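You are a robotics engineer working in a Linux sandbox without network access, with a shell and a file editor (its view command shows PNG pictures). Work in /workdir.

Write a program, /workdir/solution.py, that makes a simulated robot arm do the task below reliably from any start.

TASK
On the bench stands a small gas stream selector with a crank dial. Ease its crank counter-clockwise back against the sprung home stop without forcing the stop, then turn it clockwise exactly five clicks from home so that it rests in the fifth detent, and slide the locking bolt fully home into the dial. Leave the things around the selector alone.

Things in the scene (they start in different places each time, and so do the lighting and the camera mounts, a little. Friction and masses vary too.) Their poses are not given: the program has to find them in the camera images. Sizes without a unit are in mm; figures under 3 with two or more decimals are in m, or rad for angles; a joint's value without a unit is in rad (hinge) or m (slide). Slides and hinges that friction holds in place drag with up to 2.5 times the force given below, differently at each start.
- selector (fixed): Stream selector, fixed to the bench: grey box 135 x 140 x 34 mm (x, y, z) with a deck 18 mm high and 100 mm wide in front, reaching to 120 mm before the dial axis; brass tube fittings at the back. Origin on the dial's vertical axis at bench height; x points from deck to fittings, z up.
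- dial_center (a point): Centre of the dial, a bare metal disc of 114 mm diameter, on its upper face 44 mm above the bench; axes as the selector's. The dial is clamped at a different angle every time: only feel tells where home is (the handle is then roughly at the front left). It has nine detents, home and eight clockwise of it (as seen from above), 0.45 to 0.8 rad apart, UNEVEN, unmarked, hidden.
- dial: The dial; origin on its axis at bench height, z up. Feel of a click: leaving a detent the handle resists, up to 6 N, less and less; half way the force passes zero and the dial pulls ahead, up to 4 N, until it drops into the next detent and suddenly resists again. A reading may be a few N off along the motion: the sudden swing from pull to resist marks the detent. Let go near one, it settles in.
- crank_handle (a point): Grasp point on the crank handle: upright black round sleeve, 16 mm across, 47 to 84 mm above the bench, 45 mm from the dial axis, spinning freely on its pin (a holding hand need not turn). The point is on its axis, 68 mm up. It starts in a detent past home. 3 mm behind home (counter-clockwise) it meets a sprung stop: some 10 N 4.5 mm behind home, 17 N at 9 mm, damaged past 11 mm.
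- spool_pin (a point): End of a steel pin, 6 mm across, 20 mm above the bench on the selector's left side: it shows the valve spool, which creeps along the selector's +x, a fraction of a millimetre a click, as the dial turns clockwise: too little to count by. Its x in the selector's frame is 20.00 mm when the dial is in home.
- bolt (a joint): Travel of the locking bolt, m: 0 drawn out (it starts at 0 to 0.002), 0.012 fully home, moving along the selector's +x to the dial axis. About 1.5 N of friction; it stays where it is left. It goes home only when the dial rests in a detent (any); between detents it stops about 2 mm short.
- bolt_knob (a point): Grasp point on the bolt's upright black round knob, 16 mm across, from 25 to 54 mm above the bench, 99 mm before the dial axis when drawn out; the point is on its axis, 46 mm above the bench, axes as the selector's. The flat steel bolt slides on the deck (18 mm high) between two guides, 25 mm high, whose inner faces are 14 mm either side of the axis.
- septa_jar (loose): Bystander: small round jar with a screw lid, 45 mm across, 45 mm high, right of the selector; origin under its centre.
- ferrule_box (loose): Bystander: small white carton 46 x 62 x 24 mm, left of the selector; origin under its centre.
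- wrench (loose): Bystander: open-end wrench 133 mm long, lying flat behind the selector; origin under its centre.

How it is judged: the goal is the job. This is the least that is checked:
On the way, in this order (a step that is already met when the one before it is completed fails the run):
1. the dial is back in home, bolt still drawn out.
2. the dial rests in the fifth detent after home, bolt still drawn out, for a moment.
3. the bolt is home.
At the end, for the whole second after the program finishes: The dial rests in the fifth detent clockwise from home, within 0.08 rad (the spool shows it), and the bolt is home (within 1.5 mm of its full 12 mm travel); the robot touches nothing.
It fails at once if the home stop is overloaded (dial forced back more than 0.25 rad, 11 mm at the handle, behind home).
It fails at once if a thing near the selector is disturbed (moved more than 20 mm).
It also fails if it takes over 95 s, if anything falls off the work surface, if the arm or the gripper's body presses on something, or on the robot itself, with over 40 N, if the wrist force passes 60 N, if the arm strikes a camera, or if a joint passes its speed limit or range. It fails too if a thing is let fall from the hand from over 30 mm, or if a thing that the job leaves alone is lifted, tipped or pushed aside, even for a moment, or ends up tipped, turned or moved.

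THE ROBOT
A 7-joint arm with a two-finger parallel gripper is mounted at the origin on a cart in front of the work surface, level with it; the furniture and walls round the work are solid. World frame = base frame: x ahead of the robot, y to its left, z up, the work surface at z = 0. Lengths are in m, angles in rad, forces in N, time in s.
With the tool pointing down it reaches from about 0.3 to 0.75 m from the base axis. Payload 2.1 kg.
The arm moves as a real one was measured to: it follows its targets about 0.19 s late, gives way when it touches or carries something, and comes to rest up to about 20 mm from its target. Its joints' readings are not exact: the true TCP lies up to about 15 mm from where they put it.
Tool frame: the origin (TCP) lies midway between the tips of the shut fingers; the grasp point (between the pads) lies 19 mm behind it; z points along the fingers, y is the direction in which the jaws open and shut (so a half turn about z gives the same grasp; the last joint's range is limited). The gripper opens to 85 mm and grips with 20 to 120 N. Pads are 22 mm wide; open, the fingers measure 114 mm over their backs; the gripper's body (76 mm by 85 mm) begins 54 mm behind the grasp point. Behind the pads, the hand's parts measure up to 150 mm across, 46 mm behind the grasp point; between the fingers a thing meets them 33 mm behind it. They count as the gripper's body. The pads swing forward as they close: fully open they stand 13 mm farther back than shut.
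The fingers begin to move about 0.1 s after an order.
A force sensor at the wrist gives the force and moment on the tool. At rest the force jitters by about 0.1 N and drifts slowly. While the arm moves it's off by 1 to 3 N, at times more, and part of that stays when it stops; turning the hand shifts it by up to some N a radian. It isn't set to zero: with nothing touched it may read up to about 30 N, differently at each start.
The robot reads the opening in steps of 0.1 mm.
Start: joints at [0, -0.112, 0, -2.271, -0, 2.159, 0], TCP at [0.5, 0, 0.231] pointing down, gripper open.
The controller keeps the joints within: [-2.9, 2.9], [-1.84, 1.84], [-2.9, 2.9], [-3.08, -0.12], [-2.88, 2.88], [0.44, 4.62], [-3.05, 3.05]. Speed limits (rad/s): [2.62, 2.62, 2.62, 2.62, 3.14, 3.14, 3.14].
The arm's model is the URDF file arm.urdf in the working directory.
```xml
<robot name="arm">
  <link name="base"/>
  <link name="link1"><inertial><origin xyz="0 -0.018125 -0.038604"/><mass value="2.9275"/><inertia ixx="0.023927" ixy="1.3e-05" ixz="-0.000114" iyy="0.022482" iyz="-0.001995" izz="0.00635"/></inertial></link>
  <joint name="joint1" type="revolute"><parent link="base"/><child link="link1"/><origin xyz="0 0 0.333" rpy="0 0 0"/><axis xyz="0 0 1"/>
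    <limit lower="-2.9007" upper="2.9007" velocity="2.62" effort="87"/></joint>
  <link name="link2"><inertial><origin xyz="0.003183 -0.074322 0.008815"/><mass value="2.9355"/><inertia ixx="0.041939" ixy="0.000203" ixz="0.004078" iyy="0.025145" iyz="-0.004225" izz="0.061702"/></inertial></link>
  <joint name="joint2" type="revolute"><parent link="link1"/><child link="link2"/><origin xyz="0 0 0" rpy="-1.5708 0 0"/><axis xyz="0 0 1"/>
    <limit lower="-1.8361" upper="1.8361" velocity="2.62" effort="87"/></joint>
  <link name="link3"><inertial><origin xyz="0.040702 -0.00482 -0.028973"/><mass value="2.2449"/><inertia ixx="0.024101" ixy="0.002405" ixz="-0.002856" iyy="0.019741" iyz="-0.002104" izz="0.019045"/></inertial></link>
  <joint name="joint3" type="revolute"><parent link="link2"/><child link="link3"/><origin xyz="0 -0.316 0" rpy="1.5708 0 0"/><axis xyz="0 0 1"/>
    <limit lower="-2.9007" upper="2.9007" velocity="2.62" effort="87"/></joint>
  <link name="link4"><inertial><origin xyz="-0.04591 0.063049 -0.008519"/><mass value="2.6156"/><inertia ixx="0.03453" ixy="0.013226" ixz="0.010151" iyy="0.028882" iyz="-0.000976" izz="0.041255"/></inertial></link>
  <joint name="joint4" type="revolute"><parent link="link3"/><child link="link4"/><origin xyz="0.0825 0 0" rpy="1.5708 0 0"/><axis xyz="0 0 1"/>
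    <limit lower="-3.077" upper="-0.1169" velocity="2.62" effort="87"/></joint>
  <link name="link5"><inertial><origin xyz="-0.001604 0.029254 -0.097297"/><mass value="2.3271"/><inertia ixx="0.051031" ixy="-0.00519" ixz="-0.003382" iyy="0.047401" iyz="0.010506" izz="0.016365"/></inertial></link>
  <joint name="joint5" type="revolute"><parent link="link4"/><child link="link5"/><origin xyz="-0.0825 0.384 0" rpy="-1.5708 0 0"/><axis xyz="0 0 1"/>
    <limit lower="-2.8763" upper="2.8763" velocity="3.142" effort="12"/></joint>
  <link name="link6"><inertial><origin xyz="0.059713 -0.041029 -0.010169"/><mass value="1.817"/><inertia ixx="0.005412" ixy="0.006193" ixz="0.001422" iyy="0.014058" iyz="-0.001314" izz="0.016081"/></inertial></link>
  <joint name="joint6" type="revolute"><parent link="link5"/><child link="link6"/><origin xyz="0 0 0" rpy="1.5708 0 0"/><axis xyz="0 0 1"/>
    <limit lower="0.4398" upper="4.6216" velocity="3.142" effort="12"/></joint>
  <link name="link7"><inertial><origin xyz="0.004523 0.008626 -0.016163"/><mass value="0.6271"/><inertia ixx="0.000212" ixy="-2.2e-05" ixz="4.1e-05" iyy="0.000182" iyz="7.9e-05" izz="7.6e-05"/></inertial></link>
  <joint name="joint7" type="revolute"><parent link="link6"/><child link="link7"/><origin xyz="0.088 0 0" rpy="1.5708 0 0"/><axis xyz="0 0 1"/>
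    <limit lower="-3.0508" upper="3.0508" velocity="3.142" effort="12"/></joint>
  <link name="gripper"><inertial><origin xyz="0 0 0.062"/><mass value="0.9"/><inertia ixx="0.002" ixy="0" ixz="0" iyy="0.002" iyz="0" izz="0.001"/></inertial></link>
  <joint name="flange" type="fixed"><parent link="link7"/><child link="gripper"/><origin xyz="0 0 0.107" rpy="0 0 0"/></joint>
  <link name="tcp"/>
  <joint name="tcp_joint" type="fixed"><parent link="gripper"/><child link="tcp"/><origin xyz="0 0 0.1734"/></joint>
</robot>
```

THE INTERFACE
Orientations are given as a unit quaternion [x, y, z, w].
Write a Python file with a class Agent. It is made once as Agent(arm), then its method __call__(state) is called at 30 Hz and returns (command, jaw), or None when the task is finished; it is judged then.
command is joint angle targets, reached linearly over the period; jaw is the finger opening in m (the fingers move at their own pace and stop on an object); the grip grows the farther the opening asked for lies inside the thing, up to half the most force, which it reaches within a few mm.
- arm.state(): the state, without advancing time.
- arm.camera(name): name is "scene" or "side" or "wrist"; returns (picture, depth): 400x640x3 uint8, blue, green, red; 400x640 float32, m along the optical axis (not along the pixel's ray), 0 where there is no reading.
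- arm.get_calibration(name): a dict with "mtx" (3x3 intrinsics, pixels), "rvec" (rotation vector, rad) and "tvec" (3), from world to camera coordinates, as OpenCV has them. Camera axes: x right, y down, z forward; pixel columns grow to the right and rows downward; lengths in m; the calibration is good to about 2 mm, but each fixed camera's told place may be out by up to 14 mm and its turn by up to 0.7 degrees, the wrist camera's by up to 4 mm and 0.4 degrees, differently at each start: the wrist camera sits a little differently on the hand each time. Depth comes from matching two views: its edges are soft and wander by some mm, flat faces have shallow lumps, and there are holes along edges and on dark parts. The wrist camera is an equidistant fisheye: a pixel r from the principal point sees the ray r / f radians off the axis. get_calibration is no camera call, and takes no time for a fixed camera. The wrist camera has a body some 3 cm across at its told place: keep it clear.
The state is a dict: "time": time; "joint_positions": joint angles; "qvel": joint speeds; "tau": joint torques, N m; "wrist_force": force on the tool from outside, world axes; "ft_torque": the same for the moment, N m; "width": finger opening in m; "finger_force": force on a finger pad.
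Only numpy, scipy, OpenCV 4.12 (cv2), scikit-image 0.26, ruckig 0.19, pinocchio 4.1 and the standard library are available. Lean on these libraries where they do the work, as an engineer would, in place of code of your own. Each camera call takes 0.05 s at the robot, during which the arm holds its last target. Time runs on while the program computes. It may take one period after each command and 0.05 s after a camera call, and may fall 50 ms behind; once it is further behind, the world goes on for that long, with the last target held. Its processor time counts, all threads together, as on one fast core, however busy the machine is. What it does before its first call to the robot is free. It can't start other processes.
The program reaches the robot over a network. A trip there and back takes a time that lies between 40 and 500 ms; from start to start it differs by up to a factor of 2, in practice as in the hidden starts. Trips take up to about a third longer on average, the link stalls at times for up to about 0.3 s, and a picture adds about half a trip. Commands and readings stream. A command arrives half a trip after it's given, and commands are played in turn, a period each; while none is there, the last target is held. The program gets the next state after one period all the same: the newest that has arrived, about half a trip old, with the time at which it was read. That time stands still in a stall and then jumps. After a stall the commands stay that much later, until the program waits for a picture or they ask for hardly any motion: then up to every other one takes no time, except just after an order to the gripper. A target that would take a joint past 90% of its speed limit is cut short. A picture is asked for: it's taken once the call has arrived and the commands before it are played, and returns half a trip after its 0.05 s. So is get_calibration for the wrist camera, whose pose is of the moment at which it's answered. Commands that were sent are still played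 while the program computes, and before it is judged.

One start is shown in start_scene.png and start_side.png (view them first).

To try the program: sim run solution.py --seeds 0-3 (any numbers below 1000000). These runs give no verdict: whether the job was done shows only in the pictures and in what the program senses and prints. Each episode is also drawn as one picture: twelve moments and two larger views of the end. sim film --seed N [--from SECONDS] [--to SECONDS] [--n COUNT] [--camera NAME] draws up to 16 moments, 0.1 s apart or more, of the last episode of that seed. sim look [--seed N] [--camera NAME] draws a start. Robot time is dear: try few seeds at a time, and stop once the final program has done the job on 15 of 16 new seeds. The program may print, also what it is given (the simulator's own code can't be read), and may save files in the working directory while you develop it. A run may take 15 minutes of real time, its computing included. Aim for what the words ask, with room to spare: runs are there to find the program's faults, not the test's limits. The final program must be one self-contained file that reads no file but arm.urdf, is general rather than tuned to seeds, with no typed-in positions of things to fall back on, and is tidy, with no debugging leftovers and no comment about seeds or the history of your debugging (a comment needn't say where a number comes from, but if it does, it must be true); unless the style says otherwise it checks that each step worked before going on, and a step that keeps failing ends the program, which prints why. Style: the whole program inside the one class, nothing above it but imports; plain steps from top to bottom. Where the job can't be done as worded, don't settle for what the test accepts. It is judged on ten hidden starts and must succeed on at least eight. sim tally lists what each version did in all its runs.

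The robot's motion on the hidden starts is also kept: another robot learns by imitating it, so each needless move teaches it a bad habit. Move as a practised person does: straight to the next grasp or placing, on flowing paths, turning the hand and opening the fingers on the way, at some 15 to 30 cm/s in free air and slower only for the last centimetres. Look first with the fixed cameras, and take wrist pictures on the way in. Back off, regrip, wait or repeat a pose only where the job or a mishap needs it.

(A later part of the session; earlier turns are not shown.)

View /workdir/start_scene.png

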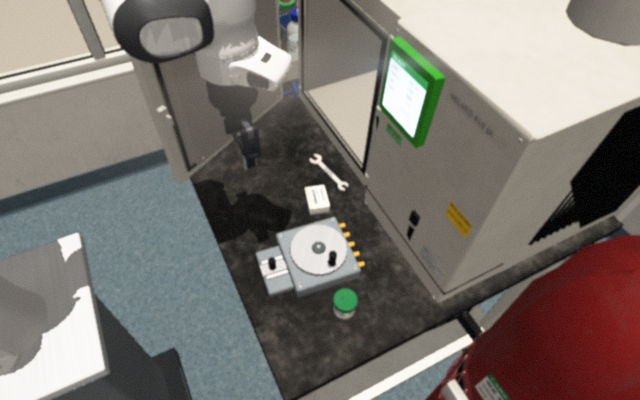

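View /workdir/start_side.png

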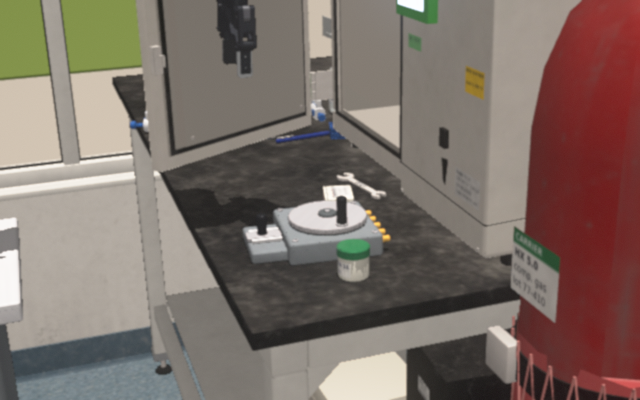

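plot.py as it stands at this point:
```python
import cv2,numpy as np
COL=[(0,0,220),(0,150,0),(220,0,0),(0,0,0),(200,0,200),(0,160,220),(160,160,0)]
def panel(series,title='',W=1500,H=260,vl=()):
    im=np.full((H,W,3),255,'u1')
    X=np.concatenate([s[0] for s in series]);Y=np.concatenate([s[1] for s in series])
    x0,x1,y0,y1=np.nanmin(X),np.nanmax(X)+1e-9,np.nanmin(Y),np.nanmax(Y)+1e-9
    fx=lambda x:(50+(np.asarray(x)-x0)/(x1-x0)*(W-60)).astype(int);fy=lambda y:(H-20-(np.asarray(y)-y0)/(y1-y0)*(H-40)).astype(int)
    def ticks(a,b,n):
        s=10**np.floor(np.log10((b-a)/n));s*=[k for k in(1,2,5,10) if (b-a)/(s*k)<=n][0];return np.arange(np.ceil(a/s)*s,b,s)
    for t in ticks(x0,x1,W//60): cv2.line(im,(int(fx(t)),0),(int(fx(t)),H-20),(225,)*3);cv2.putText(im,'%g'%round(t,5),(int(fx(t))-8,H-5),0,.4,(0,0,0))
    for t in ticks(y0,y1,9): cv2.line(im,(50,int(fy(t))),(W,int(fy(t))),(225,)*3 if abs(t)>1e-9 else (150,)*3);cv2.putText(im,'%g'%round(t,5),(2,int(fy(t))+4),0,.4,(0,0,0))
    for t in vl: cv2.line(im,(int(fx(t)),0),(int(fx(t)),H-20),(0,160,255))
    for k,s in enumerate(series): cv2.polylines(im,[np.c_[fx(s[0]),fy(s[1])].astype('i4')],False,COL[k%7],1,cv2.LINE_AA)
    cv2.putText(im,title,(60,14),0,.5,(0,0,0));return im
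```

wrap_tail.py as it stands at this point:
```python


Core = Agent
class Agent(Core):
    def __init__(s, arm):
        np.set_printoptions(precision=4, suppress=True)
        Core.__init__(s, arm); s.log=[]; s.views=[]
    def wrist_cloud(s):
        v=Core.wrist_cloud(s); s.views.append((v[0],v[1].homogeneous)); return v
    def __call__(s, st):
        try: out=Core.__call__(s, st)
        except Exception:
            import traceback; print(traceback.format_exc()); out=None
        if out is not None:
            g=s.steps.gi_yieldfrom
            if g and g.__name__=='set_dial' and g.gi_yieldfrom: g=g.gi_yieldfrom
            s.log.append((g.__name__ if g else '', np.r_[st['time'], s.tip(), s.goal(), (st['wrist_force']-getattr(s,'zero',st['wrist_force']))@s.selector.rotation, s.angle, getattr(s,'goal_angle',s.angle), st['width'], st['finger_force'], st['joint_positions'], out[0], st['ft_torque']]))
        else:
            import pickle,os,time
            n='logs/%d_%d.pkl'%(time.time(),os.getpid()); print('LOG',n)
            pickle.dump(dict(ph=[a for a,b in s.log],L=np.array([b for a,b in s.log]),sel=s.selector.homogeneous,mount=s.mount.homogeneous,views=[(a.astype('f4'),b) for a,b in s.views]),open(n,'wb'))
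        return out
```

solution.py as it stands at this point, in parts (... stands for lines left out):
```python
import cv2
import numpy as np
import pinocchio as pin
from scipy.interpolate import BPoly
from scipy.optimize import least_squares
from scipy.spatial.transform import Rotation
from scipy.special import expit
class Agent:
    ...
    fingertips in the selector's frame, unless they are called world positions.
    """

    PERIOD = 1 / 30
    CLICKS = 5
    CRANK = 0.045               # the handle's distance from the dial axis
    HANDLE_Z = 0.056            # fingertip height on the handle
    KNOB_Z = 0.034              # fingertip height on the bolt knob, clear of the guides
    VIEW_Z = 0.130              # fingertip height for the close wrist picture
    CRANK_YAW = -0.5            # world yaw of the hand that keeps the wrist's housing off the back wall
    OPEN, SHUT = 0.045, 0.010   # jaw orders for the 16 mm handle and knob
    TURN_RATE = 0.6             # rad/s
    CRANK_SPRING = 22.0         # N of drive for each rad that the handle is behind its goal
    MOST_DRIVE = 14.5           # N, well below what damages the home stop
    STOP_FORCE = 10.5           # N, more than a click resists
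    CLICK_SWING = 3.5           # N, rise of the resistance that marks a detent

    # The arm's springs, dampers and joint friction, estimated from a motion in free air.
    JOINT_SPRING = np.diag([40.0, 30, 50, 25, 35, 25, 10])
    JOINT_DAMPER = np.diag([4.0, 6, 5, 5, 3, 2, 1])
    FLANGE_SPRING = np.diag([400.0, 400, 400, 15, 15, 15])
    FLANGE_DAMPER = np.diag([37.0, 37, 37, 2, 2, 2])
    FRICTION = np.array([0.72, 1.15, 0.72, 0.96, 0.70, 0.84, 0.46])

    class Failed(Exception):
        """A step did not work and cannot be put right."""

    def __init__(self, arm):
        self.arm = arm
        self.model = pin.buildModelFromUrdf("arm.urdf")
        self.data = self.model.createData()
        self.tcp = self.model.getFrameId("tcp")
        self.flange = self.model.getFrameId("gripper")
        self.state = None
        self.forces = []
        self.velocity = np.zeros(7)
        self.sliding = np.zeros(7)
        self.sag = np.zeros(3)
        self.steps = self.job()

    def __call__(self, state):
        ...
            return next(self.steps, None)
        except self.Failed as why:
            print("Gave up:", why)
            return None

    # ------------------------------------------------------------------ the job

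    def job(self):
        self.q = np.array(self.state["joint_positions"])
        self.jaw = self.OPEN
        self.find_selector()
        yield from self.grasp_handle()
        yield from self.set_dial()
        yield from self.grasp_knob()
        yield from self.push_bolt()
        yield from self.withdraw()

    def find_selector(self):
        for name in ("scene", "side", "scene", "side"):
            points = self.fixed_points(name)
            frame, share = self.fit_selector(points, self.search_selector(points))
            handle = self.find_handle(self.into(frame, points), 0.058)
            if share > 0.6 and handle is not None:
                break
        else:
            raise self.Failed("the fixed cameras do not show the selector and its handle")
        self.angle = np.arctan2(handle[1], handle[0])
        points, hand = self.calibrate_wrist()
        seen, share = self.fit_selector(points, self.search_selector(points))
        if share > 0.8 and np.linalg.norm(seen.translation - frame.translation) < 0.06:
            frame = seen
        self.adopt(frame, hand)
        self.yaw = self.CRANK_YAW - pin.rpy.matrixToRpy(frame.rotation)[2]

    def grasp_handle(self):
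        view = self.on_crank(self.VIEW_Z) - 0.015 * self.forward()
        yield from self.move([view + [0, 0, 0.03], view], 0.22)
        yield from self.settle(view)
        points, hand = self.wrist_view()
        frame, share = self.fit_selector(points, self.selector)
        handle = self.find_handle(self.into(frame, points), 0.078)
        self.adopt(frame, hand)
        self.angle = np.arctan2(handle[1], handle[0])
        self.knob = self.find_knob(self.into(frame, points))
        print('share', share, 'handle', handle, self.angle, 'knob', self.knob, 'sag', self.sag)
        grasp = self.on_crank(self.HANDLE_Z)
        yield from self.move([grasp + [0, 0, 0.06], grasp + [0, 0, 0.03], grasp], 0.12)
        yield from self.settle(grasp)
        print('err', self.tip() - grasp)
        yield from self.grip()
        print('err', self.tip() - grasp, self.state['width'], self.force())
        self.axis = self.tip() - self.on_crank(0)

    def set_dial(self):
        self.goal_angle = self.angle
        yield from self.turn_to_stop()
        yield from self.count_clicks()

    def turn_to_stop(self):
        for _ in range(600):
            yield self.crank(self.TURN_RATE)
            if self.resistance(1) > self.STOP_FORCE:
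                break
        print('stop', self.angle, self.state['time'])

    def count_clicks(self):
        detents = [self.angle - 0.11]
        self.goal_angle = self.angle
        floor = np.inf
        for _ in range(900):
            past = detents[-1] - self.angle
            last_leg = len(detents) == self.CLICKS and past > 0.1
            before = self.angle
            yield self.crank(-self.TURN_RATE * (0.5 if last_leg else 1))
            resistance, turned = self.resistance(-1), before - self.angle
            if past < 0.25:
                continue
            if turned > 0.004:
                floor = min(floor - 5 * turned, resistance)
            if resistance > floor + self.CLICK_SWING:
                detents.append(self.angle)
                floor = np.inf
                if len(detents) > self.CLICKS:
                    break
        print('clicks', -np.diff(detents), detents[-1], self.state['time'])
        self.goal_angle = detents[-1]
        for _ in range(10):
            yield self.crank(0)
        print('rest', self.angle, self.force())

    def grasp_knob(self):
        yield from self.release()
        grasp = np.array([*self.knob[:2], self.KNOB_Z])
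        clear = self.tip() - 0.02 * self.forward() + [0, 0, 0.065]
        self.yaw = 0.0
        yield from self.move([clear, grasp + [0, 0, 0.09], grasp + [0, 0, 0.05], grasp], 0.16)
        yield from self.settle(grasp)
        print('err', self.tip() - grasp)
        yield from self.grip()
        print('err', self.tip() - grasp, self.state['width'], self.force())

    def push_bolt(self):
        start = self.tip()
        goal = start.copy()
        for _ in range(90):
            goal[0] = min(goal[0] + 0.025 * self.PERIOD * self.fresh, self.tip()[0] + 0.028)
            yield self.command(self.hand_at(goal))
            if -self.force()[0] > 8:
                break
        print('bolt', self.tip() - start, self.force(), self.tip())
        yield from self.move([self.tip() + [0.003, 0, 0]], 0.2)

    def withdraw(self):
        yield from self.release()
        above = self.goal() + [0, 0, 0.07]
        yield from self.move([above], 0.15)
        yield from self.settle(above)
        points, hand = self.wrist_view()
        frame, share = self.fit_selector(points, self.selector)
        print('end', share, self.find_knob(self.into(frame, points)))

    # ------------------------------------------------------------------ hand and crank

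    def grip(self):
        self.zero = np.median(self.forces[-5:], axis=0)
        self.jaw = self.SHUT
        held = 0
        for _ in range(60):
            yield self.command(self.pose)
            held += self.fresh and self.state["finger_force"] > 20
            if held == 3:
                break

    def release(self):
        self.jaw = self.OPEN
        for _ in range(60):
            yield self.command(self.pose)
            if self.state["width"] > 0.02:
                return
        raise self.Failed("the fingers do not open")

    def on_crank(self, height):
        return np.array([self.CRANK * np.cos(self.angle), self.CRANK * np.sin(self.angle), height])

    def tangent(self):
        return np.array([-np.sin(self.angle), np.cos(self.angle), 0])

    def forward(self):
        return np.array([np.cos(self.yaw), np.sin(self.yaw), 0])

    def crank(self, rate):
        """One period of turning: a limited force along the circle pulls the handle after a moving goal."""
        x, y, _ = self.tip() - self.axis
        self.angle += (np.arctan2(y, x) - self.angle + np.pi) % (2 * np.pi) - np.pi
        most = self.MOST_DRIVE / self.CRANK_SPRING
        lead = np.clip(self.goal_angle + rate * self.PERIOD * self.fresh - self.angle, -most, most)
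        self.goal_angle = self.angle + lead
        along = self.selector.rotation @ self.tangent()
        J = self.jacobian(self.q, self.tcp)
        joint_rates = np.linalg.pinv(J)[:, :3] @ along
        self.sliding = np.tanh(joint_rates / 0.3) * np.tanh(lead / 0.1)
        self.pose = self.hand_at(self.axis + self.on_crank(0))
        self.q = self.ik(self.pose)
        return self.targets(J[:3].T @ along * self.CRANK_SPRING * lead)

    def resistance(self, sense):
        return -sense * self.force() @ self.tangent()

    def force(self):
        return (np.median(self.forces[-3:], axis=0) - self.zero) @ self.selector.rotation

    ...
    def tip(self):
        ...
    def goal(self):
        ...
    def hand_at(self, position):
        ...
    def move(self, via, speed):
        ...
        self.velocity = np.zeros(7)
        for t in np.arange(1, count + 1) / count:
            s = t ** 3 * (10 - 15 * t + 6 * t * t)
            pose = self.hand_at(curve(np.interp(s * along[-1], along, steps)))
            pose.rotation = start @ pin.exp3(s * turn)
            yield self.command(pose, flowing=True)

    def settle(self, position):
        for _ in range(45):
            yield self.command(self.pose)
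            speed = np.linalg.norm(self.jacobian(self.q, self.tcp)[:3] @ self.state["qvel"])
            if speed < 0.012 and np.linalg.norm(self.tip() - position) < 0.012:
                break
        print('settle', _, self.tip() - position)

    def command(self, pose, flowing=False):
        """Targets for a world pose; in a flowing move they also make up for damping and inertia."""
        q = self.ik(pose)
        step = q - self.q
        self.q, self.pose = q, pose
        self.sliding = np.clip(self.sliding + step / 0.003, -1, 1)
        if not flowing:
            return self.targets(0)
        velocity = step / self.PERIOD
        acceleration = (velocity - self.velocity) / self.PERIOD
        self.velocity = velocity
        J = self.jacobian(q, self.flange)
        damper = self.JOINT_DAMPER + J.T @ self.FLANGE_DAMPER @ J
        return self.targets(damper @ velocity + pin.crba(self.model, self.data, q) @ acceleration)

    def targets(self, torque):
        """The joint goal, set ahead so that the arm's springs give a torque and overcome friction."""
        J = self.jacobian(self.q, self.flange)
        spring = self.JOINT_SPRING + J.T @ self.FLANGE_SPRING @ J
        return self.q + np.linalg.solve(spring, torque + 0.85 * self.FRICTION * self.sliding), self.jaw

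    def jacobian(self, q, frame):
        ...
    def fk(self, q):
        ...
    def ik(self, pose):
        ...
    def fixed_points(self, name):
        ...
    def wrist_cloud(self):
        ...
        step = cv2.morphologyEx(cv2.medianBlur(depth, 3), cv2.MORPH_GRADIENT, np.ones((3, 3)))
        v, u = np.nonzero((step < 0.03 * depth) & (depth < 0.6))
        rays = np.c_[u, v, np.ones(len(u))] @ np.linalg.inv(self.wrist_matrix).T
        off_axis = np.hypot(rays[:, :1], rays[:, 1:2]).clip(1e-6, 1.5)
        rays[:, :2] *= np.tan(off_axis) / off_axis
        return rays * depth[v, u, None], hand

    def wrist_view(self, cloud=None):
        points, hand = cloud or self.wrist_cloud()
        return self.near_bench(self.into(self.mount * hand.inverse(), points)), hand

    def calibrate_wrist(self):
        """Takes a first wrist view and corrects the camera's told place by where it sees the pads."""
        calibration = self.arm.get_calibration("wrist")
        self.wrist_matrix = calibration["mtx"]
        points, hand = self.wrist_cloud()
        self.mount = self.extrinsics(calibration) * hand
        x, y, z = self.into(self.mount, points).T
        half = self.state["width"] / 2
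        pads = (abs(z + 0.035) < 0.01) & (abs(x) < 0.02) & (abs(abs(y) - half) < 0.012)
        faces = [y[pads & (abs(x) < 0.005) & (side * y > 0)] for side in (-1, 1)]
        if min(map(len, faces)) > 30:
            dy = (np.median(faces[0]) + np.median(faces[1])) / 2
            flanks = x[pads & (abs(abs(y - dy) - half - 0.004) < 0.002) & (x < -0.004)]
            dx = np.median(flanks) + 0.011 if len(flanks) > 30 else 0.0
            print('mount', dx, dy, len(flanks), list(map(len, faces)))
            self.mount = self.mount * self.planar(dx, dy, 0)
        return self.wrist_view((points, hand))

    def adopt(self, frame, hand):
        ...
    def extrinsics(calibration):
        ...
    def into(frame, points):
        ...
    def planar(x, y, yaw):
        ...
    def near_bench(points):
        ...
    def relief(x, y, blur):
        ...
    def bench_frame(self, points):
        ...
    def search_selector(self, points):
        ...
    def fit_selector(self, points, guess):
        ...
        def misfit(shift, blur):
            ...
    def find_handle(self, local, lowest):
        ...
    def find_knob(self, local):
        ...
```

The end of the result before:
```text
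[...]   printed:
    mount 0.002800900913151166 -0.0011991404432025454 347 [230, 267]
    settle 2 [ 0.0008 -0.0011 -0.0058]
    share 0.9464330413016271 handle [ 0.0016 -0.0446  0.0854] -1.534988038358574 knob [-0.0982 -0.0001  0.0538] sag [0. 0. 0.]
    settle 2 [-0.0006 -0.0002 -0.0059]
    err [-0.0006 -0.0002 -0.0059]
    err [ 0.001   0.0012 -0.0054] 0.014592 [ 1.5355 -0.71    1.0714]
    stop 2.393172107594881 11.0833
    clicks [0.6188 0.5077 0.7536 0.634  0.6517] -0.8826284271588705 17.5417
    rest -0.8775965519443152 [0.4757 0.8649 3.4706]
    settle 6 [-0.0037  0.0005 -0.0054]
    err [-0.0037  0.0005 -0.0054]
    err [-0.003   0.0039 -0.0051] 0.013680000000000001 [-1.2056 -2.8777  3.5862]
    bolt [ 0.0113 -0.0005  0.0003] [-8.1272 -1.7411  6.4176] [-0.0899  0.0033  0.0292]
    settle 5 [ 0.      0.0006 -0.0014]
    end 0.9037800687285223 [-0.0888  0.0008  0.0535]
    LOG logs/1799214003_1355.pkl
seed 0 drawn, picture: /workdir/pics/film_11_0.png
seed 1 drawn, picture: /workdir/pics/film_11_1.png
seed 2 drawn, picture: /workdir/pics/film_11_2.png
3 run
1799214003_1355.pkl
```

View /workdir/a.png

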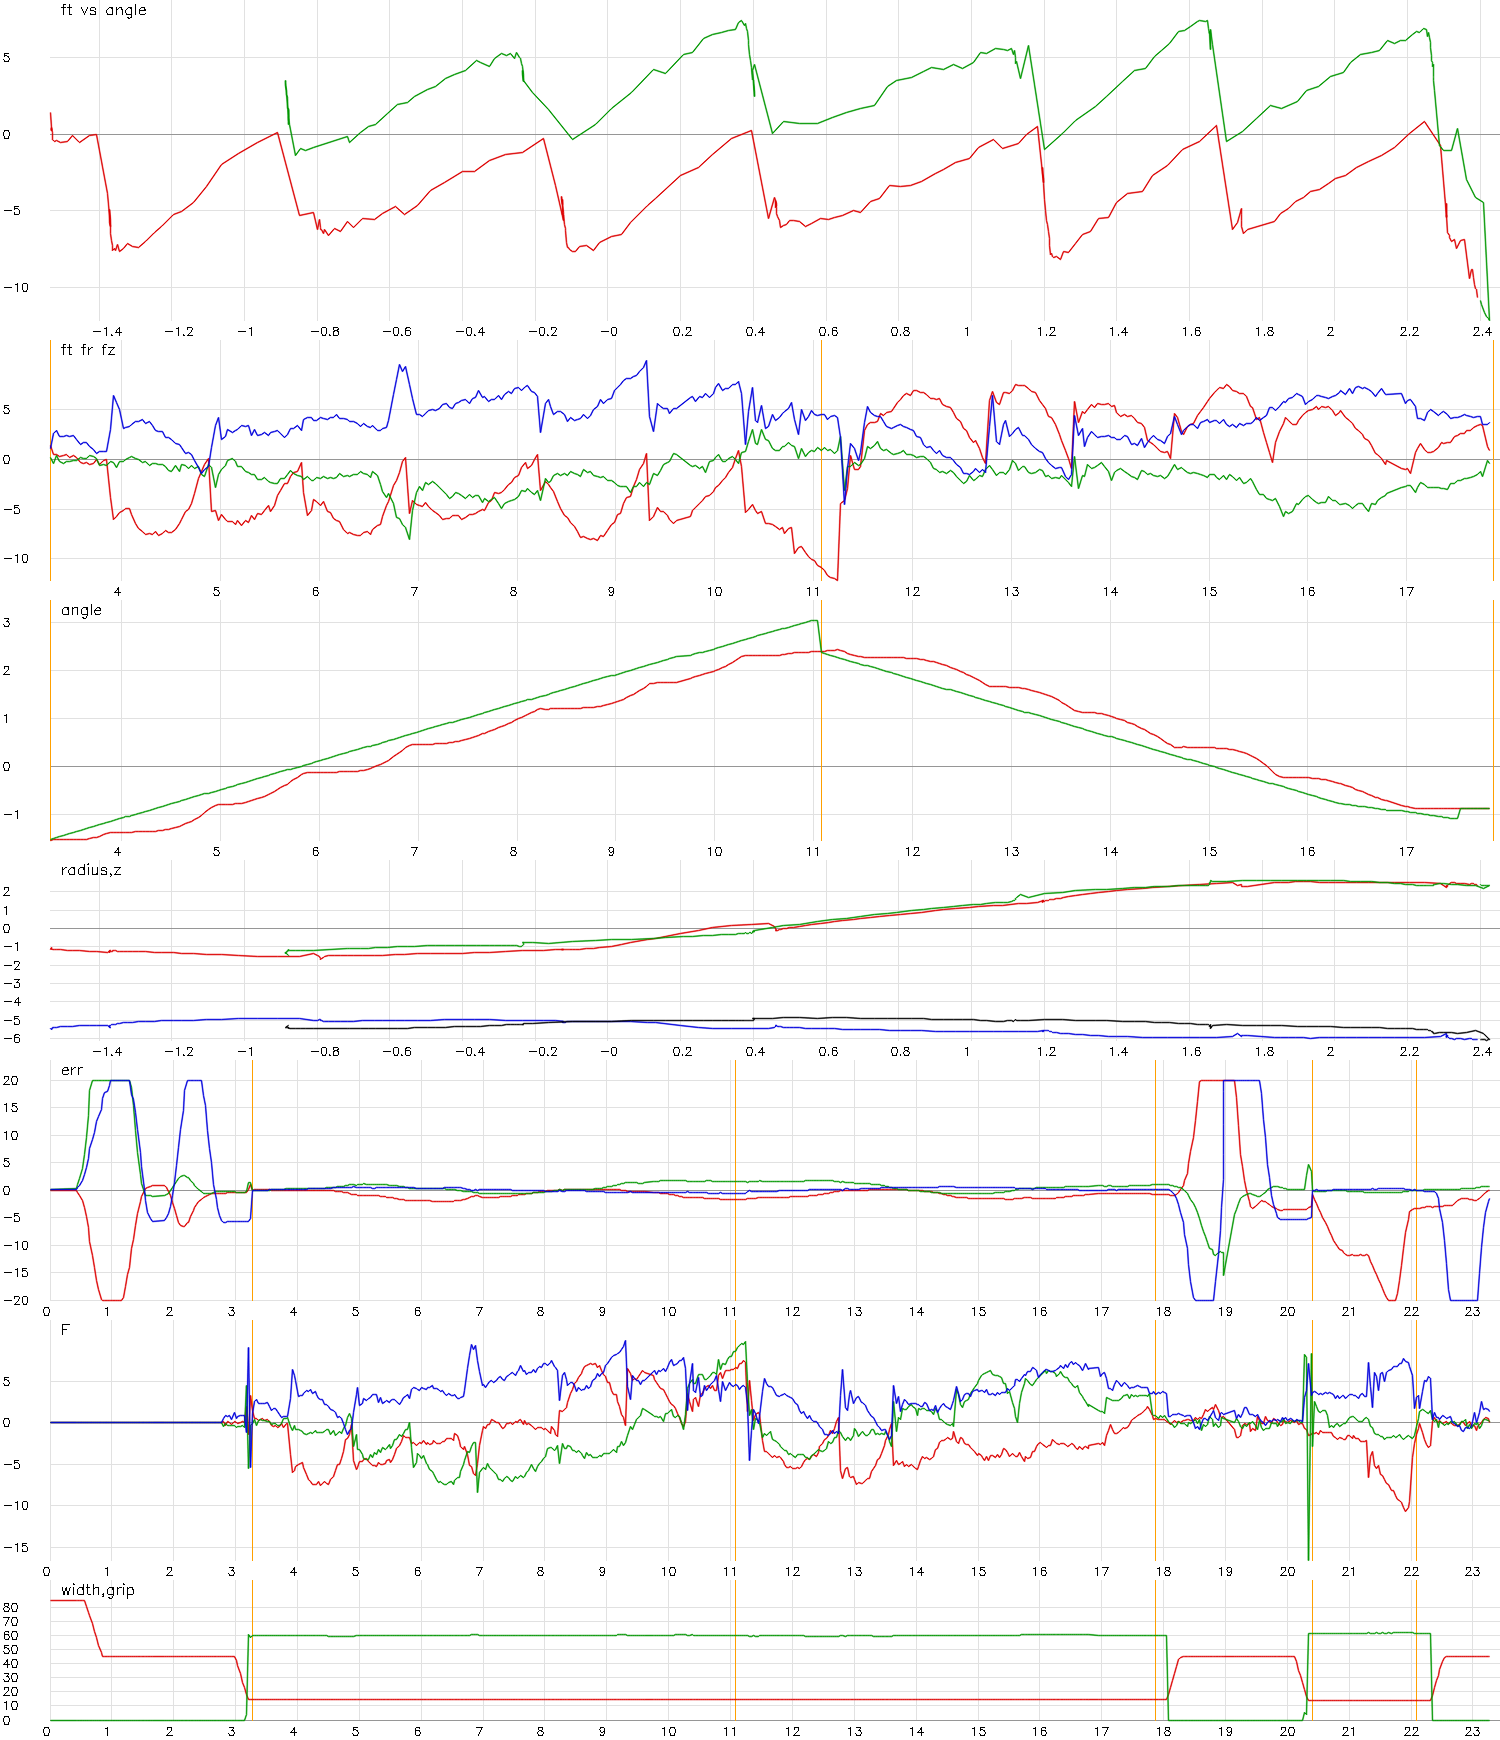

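```bash
cd /workdir; python - <<'E'
s=open('solution.py').read()
a=s.index('    def job(self):');b=s.index('    def release(self):')
s=s[:a]+'''    def job(self):
        self.q = np.array(self.state["joint_positions"])
        self.jaw = self.OPEN
        self.find_selector()
        yield from self.insist(self.grasp_handle)
        yield from self.insist(self.set_dial)
        yield from self.release()
        yield from self.insist(self.grasp_knob)
        yield from self.insist(self.push_bolt)
        yield from self.release()
        yield from self.withdraw()
        print("Done: the dial rests five clicks from home and the bolt is in.")

    def insist(self, step):
        """Runs a step, which returns nothing if it worked and otherwise what went wrong."""
        for _ in range(3):
            trouble = yield from step()
            if not trouble:
                return
            print("Trouble:", trouble)
        raise self.Failed(trouble)

    def find_selector(self):
        for name in ("scene", "side", "scene", "side"):
            points = self.fixed_points(name)
            frame, share = self.fit_selector(points, self.search_selector(points))
            handle = self.find_handle(self.into(frame, points), 0.058)
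            if share > 0.6 and handle is not None:
                break
        else:
            raise self.Failed("the fixed cameras do not show the selector and its handle")
        self.angle = np.arctan2(handle[1], handle[0])
        points, hand = self.calibrate_wrist()
        seen, share = self.fit_selector(points, self.search_selector(points))
        if share > 0.8 and np.linalg.norm(seen.translation - frame.translation) < 0.06:
            frame = seen
        self.adopt(frame, hand)
        self.yaw = self.CRANK_YAW - pin.rpy.matrixToRpy(frame.rotation)[2]

    def grasp_handle(self):
        view = self.on_crank(0.130) - 0.015 * self.forward()
        yield from self.move([view + [0, 0, 0.03], view], 0.22)
        yield from self.settle()
        handle = self.find_handle(self.look_closely(), 0.078)
        if handle is None:
            return "the wrist camera does not show the handle"
        self.angle = np.arctan2(handle[1], handle[0])
        print('DBG handle', handle, self.angle)
        if not (yield from self.take(self.on_crank(self.HANDLE_Z))):
            return "the handle is not between the fingers"
        self.axis = self.tip() - self.on_crank(0)

    def set_dial(self):
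        return (yield from self.turn_to_stop()) or (yield from self.count_clicks())

    def turn_to_stop(self):
        self.goal_angle = self.angle
        for _ in self.periods(15):
            yield self.crank(self.TURN_RATE)
            if self.resistance(1) > self.STOP_FORCE:
                break
        else:
            return "the home stop was not felt"
        print('DBG stop', self.angle, self.state['time'])
        if self.forward_left() < 0.7:
            return "the crank sticks away from the front left, where home is"

    def count_clicks(self):
        """Between detents the resistance only falls; a swing up from its lowest marks the next one."""
        detent, clicks, lowest = self.angle - self.STOP_TRAVEL, 0, np.inf
        self.goal_angle = self.angle
        for _ in self.periods(15):
            before = self.angle
            arriving = clicks == self.CLICKS - 1 and detent - self.angle > 0.1
            yield self.crank(-self.TURN_RATE * (0.5 if arriving else 1))
            resistance, turned, past = self.resistance(-1), before - self.angle, detent - self.angle
            if past > 0.89:
                return "a click went by unfelt"
            if past > 0.25 and turned > 0.004:
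                # Letting it sink with the angle bridges the readings that a stall of the link drops.
                lowest = min(lowest - 5 * turned, resistance)
            if past > 0.37 and resistance > lowest + self.CLICK_SWING:
                print('DBG click %.3f' % past)
                detent, clicks, lowest = self.angle, clicks + 1, np.inf
            if clicks == self.CLICKS:
                return (yield from self.rest_in(detent))
        return "the crank does not turn clockwise"

    def rest_in(self, detent):
        self.goal_angle = detent
        calm = 0
        for _ in self.periods(3):
            yield self.crank(0)
            calm = calm + self.fresh if abs(self.angle - detent) < 0.06 else 0
            if calm >= 6 and abs(self.resistance(-1)) < 3:
                print('DBG rest', self.angle, detent, self.force())
                return None
        return "the dial does not come to rest in the fifth detent"

    def grasp_knob(self):
        view = np.array([self.BOLT_HOME - 0.012, 0, 0.085])
        clear = self.tip() - 0.02 * self.forward()
        clear[2] = 0.125
        self.yaw = 0.0
        yield from self.move([clear, view + [0, 0, 0.04], view], 0.2)
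        yield from self.settle()
        knob = self.find_knob(self.look_closely())
        if knob is None:
            return "the wrist camera does not show the bolt knob"
        print('DBG knob', knob)
        if not (yield from self.take(np.array([*knob[:2], self.KNOB_Z]))):
            return "the bolt knob is not between the fingers"
        self.knob_offset = knob[0] - self.tip()[0]

    def push_bolt(self):
        start = self.tip()
        goal = start.copy()
        stopped = False
        for _ in self.periods(3):
            goal[0] = min(goal[0] + 0.03 * self.PERIOD * self.fresh, self.tip()[0] + 0.028)
            yield self.command(self.hand_at(goal))
            stopped = -self.force()[0] > self.BOLT_FORCE
            if stopped:
                break
        short = self.BOLT_HOME - (self.tip()[0] + self.knob_offset)
        print('DBG bolt', self.tip() - start, self.force(), 'short', short)
        yield from self.move([self.tip() + [0.003, 0, 0]], 0.2)
        if not stopped or not self.holding() or short > 0.003:
            return "the bolt does not go home"

    def withdraw(self):
        yield from self.move([self.goal() + [0, 0, 0.06]], 0.15)
        if not (yield from self.settle()):
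            raise self.Failed("the hand does not come clear of the bolt knob")

    # ------------------------------------------------------------------ hand and crank

    def take(self, grasp):
        """Comes down round an upright peg and grips it. Opens again if that fails."""
        yield from self.move([[*grasp[:2], self.goal()[2]], grasp + [0, 0, 0.03], grasp], 0.12)
        if not (yield from self.settle()):
            return False
        print('DBG err', self.tip() - grasp)
        self.zero = np.median(self.forces[-5:], axis=0)
        self.jaw = self.SHUT
        held = 0
        for _ in self.periods(2):
            yield self.command(self.pose)
            held += self.fresh and self.holding()
            if held == 3:
                print('DBG err', self.tip() - grasp, self.state['width'])
                return True
        yield from self.release()
        return False

    def holding(self):
        return self.state["finger_force"] > 20 and 0.012 < self.state["width"] < 0.019

'''+s[b:]
a=s.index('    def settle(');b=s.index('    def command(')
s=s[:a]+'''    def settle(self):
        """Waits until the hand stands at its goal, and tells whether it does."""
        for _ in self.periods(1.5):
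            yield self.command(self.pose)
            speed = np.linalg.norm(self.jacobian(self.q, self.tcp)[:3] @ self.state["qvel"])
            if speed < 0.015 and np.linalg.norm(self.tip() - self.goal()) < 0.009:
                return True
        return False

    def periods(self, seconds):
        return range(round(seconds / self.PERIOD))

'''+s[b:]
def rep(x,y):
    global s
    assert x in s,x
    s=s.replace(x,y)
rep('''        self.jaw = self.OPEN
        for _ in range(60):''','''        self.jaw = self.OPEN
        for _ in self.periods(2):''')
rep("        if self.forward_left() < 0.7:","        if np.cos(self.angle - 0.75 * np.pi) < 0.7:")
rep("    VIEW_Z = 0.130              # fingertip height for the close wrist picture\n","    BOLT_HOME = -0.087          # the knob's x with the bolt home\n")
rep("    STOP_FORCE = 10.5           # N, more than a click resists\n","    STOP_FORCE = 10.5           # N, more than a click resists\n    STOP_TRAVEL = 0.11          # rad that the dial is behind home at that force\n")
rep("marks a detent\n\n","marks a detent\n    BOLT_FORCE = 8.0            # N, about twice the most that the bolt drags\n\n")
rep("0.84, 0.46])\n","0.84, 0.46])\n    EXTRA_WEIGHT = 2.0          # N at the hand that the arm does not hold up by itself\n")
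rep("springs, dampers and joint friction, estimated from a motion in free air.","springs, dampers, joint friction and sag, estimated from motions in free air.")
rep("        self.sag = np.zeros(3)\n","")
rep("KNOB_Z = 0.034","KNOB_Z = 0.035")
rep('''        return self.q + np.linalg.solve(spring, torque + 0.85 * self.FRICTION * self.sliding), self.jaw''','''        torque = torque + 0.85 * self.FRICTION * self.sliding + self.EXTRA_WEIGHT * J[2]
        return self.q + np.linalg.solve(spring, torque), self.jaw''')
rep('''along a moving''' if 0 else '''        x, y, _ = self.tip() - self.axis
''','''        if not self.holding():
            raise self.Failed("the handle slipped out of the fingers")
        x, y, _ = self.tip() - self.axis
''')
a=s.index('    def wrist_view(');b=s.index('    def calibrate_wrist(')
s=s[:a]+'''    def wrist_points(self, cloud, hand):
        return self.near_bench(self.into(self.mount * hand.inverse(), cloud))

    def look_closely(self):
        """Corrects the selector's frame by a wrist picture; returns its points there, none if it misfits."""
        cloud, hand = self.wrist_cloud()
        points = self.wrist_points(cloud, hand)
        frame, share = self.fit_selector(points, self.selector)
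        print('DBG share %.2f' % share)
        if share < 0.75:
            return np.empty((0, 3))
        self.adopt(frame, hand)
        return self.into(frame, points)

'''+s[b:]
rep("        points, hand = self.wrist_cloud()\n        self.mount =","        cloud, hand = self.wrist_cloud()\n        self.mount =")
rep("self.into(self.mount, points).T","self.into(self.mount, cloud).T")
rep("return self.wrist_view((points, hand))","return self.wrist_points(cloud, hand), hand")
rep("            print('mount', dx, dy, len(flanks), list(map(len, faces)))\n","            print('DBG mount', dx, dy)\n")
open('solution.py','w').write(s)
E
cat > wrap_tail.py <<'E'


Core = Agent
class Spy:
    def __init__(s,arm): s.arm=arm; s.pics=[]
    def camera(s,n):
        r=s.arm.camera(n)
        if n=='wrist': s.pics.append(r[0])
        return r
    def __getattr__(s,k): return getattr(s.arm,k)
class Agent(Core):
    def __init__(s, arm):
        np.set_printoptions(precision=4, suppress=True)
        Core.__init__(s, Spy(arm)); s.log=[]; s.views=[]
    def wrist_cloud(s):
        v=Core.wrist_cloud(s); s.views.append((v[0],v[1].homogeneous)); return v
    def __call__(s, st):
        try: out=Core.__call__(s, st)
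        except Exception:
            import traceback; print(traceback.format_exc()); out=None
        if out is not None:
            g=s.steps.gi_yieldfrom
            while g.__name__ in('set_dial','insist'): g=g.gi_yieldfrom
            s.log.append((g.__name__, np.r_[st['time'], s.tip(), s.goal(), (st['wrist_force']-getattr(s,'zero',st['wrist_force']))@s.selector.rotation, s.angle, getattr(s,'goal_angle',s.angle), st['width'], st['finger_force'], st['joint_positions'], out[0], st['ft_torque']]))
        else:
            import pickle,os,time
            print('end knob', s.find_knob(s.look_closely()))
            n='logs/%d_%d.pkl'%(time.time(),os.getpid()); print('LOG',n)
            pickle.dump(dict(ph=[a for a,b in s.log],L=np.array([b for a,b in s.log]),sel=s.selector.homogeneous,mount=s.mount.homogeneous,K=s.wrist_matrix,pics=s.arm.pics,views=[(a.astype('f4'),b) for a,b in s.views]),open(n,'wb'))
        return out
E
mkdir old; mv logs/* old; cat solution.py wrap_tail.py > dev.py; sim run dev.py --seeds 3-8
cat > pall.py <<'E'
from plot import *;import pickle,sys
o=[]
for f in sys.argv[1:]:
    d=pickle.load(open(f,'rb'));L=d['L'];ph=np.array(d['ph']);t=L[:,0];a=L[:,10];vl=t[1:][ph[1:]!=ph[:-1]]
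    ft=-L[:,7]*np.sin(a)+L[:,8]*np.cos(a);A=ph=='turn_to_stop';B=ph=='count_clicks'
    o.append(np.hstack([panel([(a[A],ft[A]),(a[B],ft[B])],f,W=900,H=250),panel([(t,x) for x in L[:,7:10].T]+[(t[1:],np.diff(t)*30)],'F, dt',W=1000,H=250,vl=vl)]))
cv2.imwrite('a.png',np.vstack(o))
E
python pall.py logs/*
```

View /workdir/a.png

```text
seed 3: ran (20.27 s, 0.12 s of it while the program computed)
  peaks (forces smoothed over 0.04 s; joint_speed as a share of its limit): {'wrist_N': 11.92, 'joint_speed': 0.4}
  printed:
    DBG mount -9.414144456981743e-05 -0.0010200563630051417
    DBG share 0.94
    DBG handle [0.0289 0.0339 0.086 ] 0.8654505511125113
    DBG err [ 0.0015 -0.0012 -0.0021]
    DBG err [ 0.0026 -0.0003 -0.0018] 0.01425
    DBG stop 2.3924748789986325 6.725
    DBG click 0.606
    DBG click 0.500
    DBG click 0.739
    DBG click 0.610
    DBG click 0.673
    DBG rest -0.8455805338249163 -0.845671660855086 [0.3537 2.567  3.0815]
    DBG share 0.88
    DBG knob [-0.1009  0.      0.054 ]
    DBG err [ 0.0002  0.0002 -0.0024]
    DBG err [ 0.0008  0.0005 -0.0024] 0.013452
    DBG bolt [ 0.011  -0.0003  0.0002] [-8.0135 -1.2594  4.8326] short 0.002963756941566309
    Done: the dial rests five clicks from home and the bolt is in.
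    DBG share 0.90
    end knob [-0.0881  0.0003  0.0543]
    LOG logs/1799214118_1437.pkl
seed 4: ran (24.48 s, 0.17 s of it while the program computed)
  peaks (forces smoothed over 0.04 s; joint_speed as a share of its limit): {'wrist_N': 11.98, 'joint_speed': 0.38}
  printed:
    DBG mount -0.0007554789485545756 -0.0006495665025031162
    DBG share 0.94
    DBG handle [-0.0077 -0.0439  0.0855] -1.7453233442524518
    DBG err [ 0.0009 -0.0003 -0.0021]
    DBG err [ 0.002   0.0002 -0.0016] 0.014592
    DBG stop 2.1833226651706124 11.0417
    DBG click 0.619
    DBG click 0.527
    DBG click 0.746
    DBG click 0.569
    DBG click 0.685
    DBG rest -1.0693199608418125 -1.073361973394951 [1.5067 1.2973 1.8409]
    DBG share 0.89
    DBG knob [-0.0998  0.0006  0.0537]
    DBG err [-0.001   0.0006 -0.0026]
    DBG err [-0.0007  0.0002 -0.0024] 0.013680000000000001
    DBG bolt [ 0.0108 -0.0006  0.0003] [-8.0552 -0.6898  4.3123] short 0.0019508108026262683
    Done: the dial rests five clicks from home and the bolt is in.
    DBG share 0.91
    end knob [-0.0892  0.0001  0.0537]
    LOG logs/1799214123_1440.pkl
seed 5: ran (21.07 s, 0.06 s of it while the program computed)
  peaks (forces smoothed over 0.04 s; joint_speed as a share of its limit): {'wrist_N': 11.94, 'joint_speed': 0.4}
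  printed:
    DBG mount -0.0024406304702855354 -0.0019306875600796011
    DBG share 0.95
    DBG handle [0.0374 0.0226 0.0862] 0.5440278366914045
    DBG err [ 0.002  -0.0005 -0.0008]
    DBG err [ 0.0024  0.0003 -0.0008] 0.014478000000000001
    DBG stop 2.5084111481412785 7.5583
    DBG click 0.628
    DBG click 0.497
    DBG click 0.739
    DBG click 0.612
    DBG click 0.624
    DBG rest -0.700838191483931 -0.7025310220476921 [0.6749 1.8837 1.3086]
    DBG share 0.88
    DBG knob [-0.1007 -0.0001  0.0539]
    DBG err [-0.0015  0.0003 -0.0024]
    DBG err [-0.0012  0.001  -0.0021] 0.013680000000000001
    DBG bolt [ 0.0119 -0.0004  0.0003] [-8.9497 -1.8952  5.3475] short 0.0018025657842063586
    Done: the dial rests five clicks from home and the bolt is in.
    DBG share 0.90
    end knob [-0.0891 -0.0003  0.0541]
    LOG logs/1799214120_1441.pkl
seed 6: ran (20.17 s, 0.07 s of it while the program computed)
  peaks (forces smoothed over 0.04 s; joint_speed as a share of its limit): {'wrist_N': 12.2, 'joint_speed': 0.41}
  printed:
    DBG mount -7.161787796182428e-05 -0.0019357976933597823
    DBG share 0.93
    DBG handle [-0.0224  0.0411  0.0855] 2.0693037386454667
    DBG err [ 0.0017 -0.0003 -0.002 ]
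    DBG err [ 0.003   0.0009 -0.0017] 0.014136000000000001
    DBG stop 2.781851706729953 5.475
    DBG click 0.636
    DBG click 0.515
    DBG click 0.754
    DBG click 0.602
    DBG click 0.683
    DBG rest -0.5170884238162428 -0.5185289747620563 [-0.7148  1.535   4.1733]
    DBG share 0.89
    DBG knob [-0.1002  0.0009  0.0537]
    DBG err [ 0.0012 -0.      0.0017]
    DBG err [ 0.0007  0.0001 -0.    ] 0.01311
    DBG bolt [ 0.0112 -0.0006  0.0003] [-8.1829 -0.3061  3.4282] short 0.0019382137044150205
    Done: the dial rests five clicks from home and the bolt is in.
    DBG share 0.91
    end knob [-0.0891 -0.      0.0537]
    LOG logs/1799214119_1442.pkl
seed 7: ran (24.47 s, 0.05 s of it while the program computed)
  peaks (forces smoothed over 0.04 s; joint_speed as a share of its limit): {'wrist_N': 11.77, 'joint_speed': 0.37}
  printed:
    DBG mount 0.0001644828572857169 0.0003127839341223043
    DBG share 0.95
    DBG handle [-0.0073 -0.0451  0.0857] -1.7313091496591602
    DBG err [ 0.0023 -0.0006 -0.0021]
    DBG err [ 0.0028 -0.     -0.0018] 0.014364
    DBG stop 2.2840044774660604 10.875
    DBG click 0.614
    DBG click 0.529
    DBG click 0.739
    DBG click 0.552
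    DBG click 0.689
    DBG rest -0.9495844050127396 -0.9495952687680274 [0.8598 2.2119 1.65  ]
    DBG share 0.89
    DBG knob [-0.0982  0.001   0.0537]
    DBG err [-0.0017  0.0003 -0.0026]
    DBG err [-0.0003  0.0002 -0.0017] 0.013452
    DBG bolt [ 0.0099 -0.0007  0.0002] [-8.3137 -0.5359  3.8629] short 0.0013535879149716712
    Done: the dial rests five clicks from home and the bolt is in.
    DBG share 0.91
    end knob [-0.0888  0.0003  0.0537]
    LOG logs/1799214148_1470.pkl
seed 8: ran (20.63 s, 0.11 s of it while the program computed)
  peaks (forces smoothed over 0.04 s; joint_speed as a share of its limit): {'wrist_N': 12.96, 'joint_speed': 0.42}
  printed:
    DBG mount 0.0007051999230771495 0.0007322342740713923
    DBG share 0.93
    DBG handle [0.0231 0.0387 0.0854] 1.032613143461839
    DBG err [ 0.0026  0.0005 -0.002 ]
    DBG err [ 0.0024 -0.0004 -0.0017] 0.01425
    DBG stop 2.4455366058088686 6.7
    DBG click 0.599
    DBG click 0.485
    DBG click 0.762
    DBG click 0.599
    DBG click 0.699
    DBG rest -0.8059044381310327 -0.8081084936952476 [0.2756 2.5108 2.5222]
    DBG share 0.89
    DBG knob [-0.0993 -0.0005  0.0535]
    DBG err [-0.0007  0.0015 -0.0027]
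    DBG err [-0.0002  0.0007 -0.0023] 0.013452
    DBG bolt [ 0.0107 -0.0005  0.0003] [-8.7493  0.3753  4.9083] short 0.0015828505470279752
    Done: the dial rests five clicks from home and the bolt is in.
    DBG share 0.90
    end knob [-0.0885 -0.0001  0.0538]
    LOG logs/1799214146_1473.pkl
seed 3 drawn, picture: /workdir/pics/film_17_3.png
seed 4 drawn, picture: /workdir/pics/film_17_4.png
seed 5 drawn, picture: /workdir/pics/film_17_5.png
seed 6 drawn, picture: /workdir/pics/film_17_6.png
seed 7 drawn, picture: /workdir/pics/film_17_7.png
seed 8 drawn, picture: /workdir/pics/film_17_8.png
6 run
```

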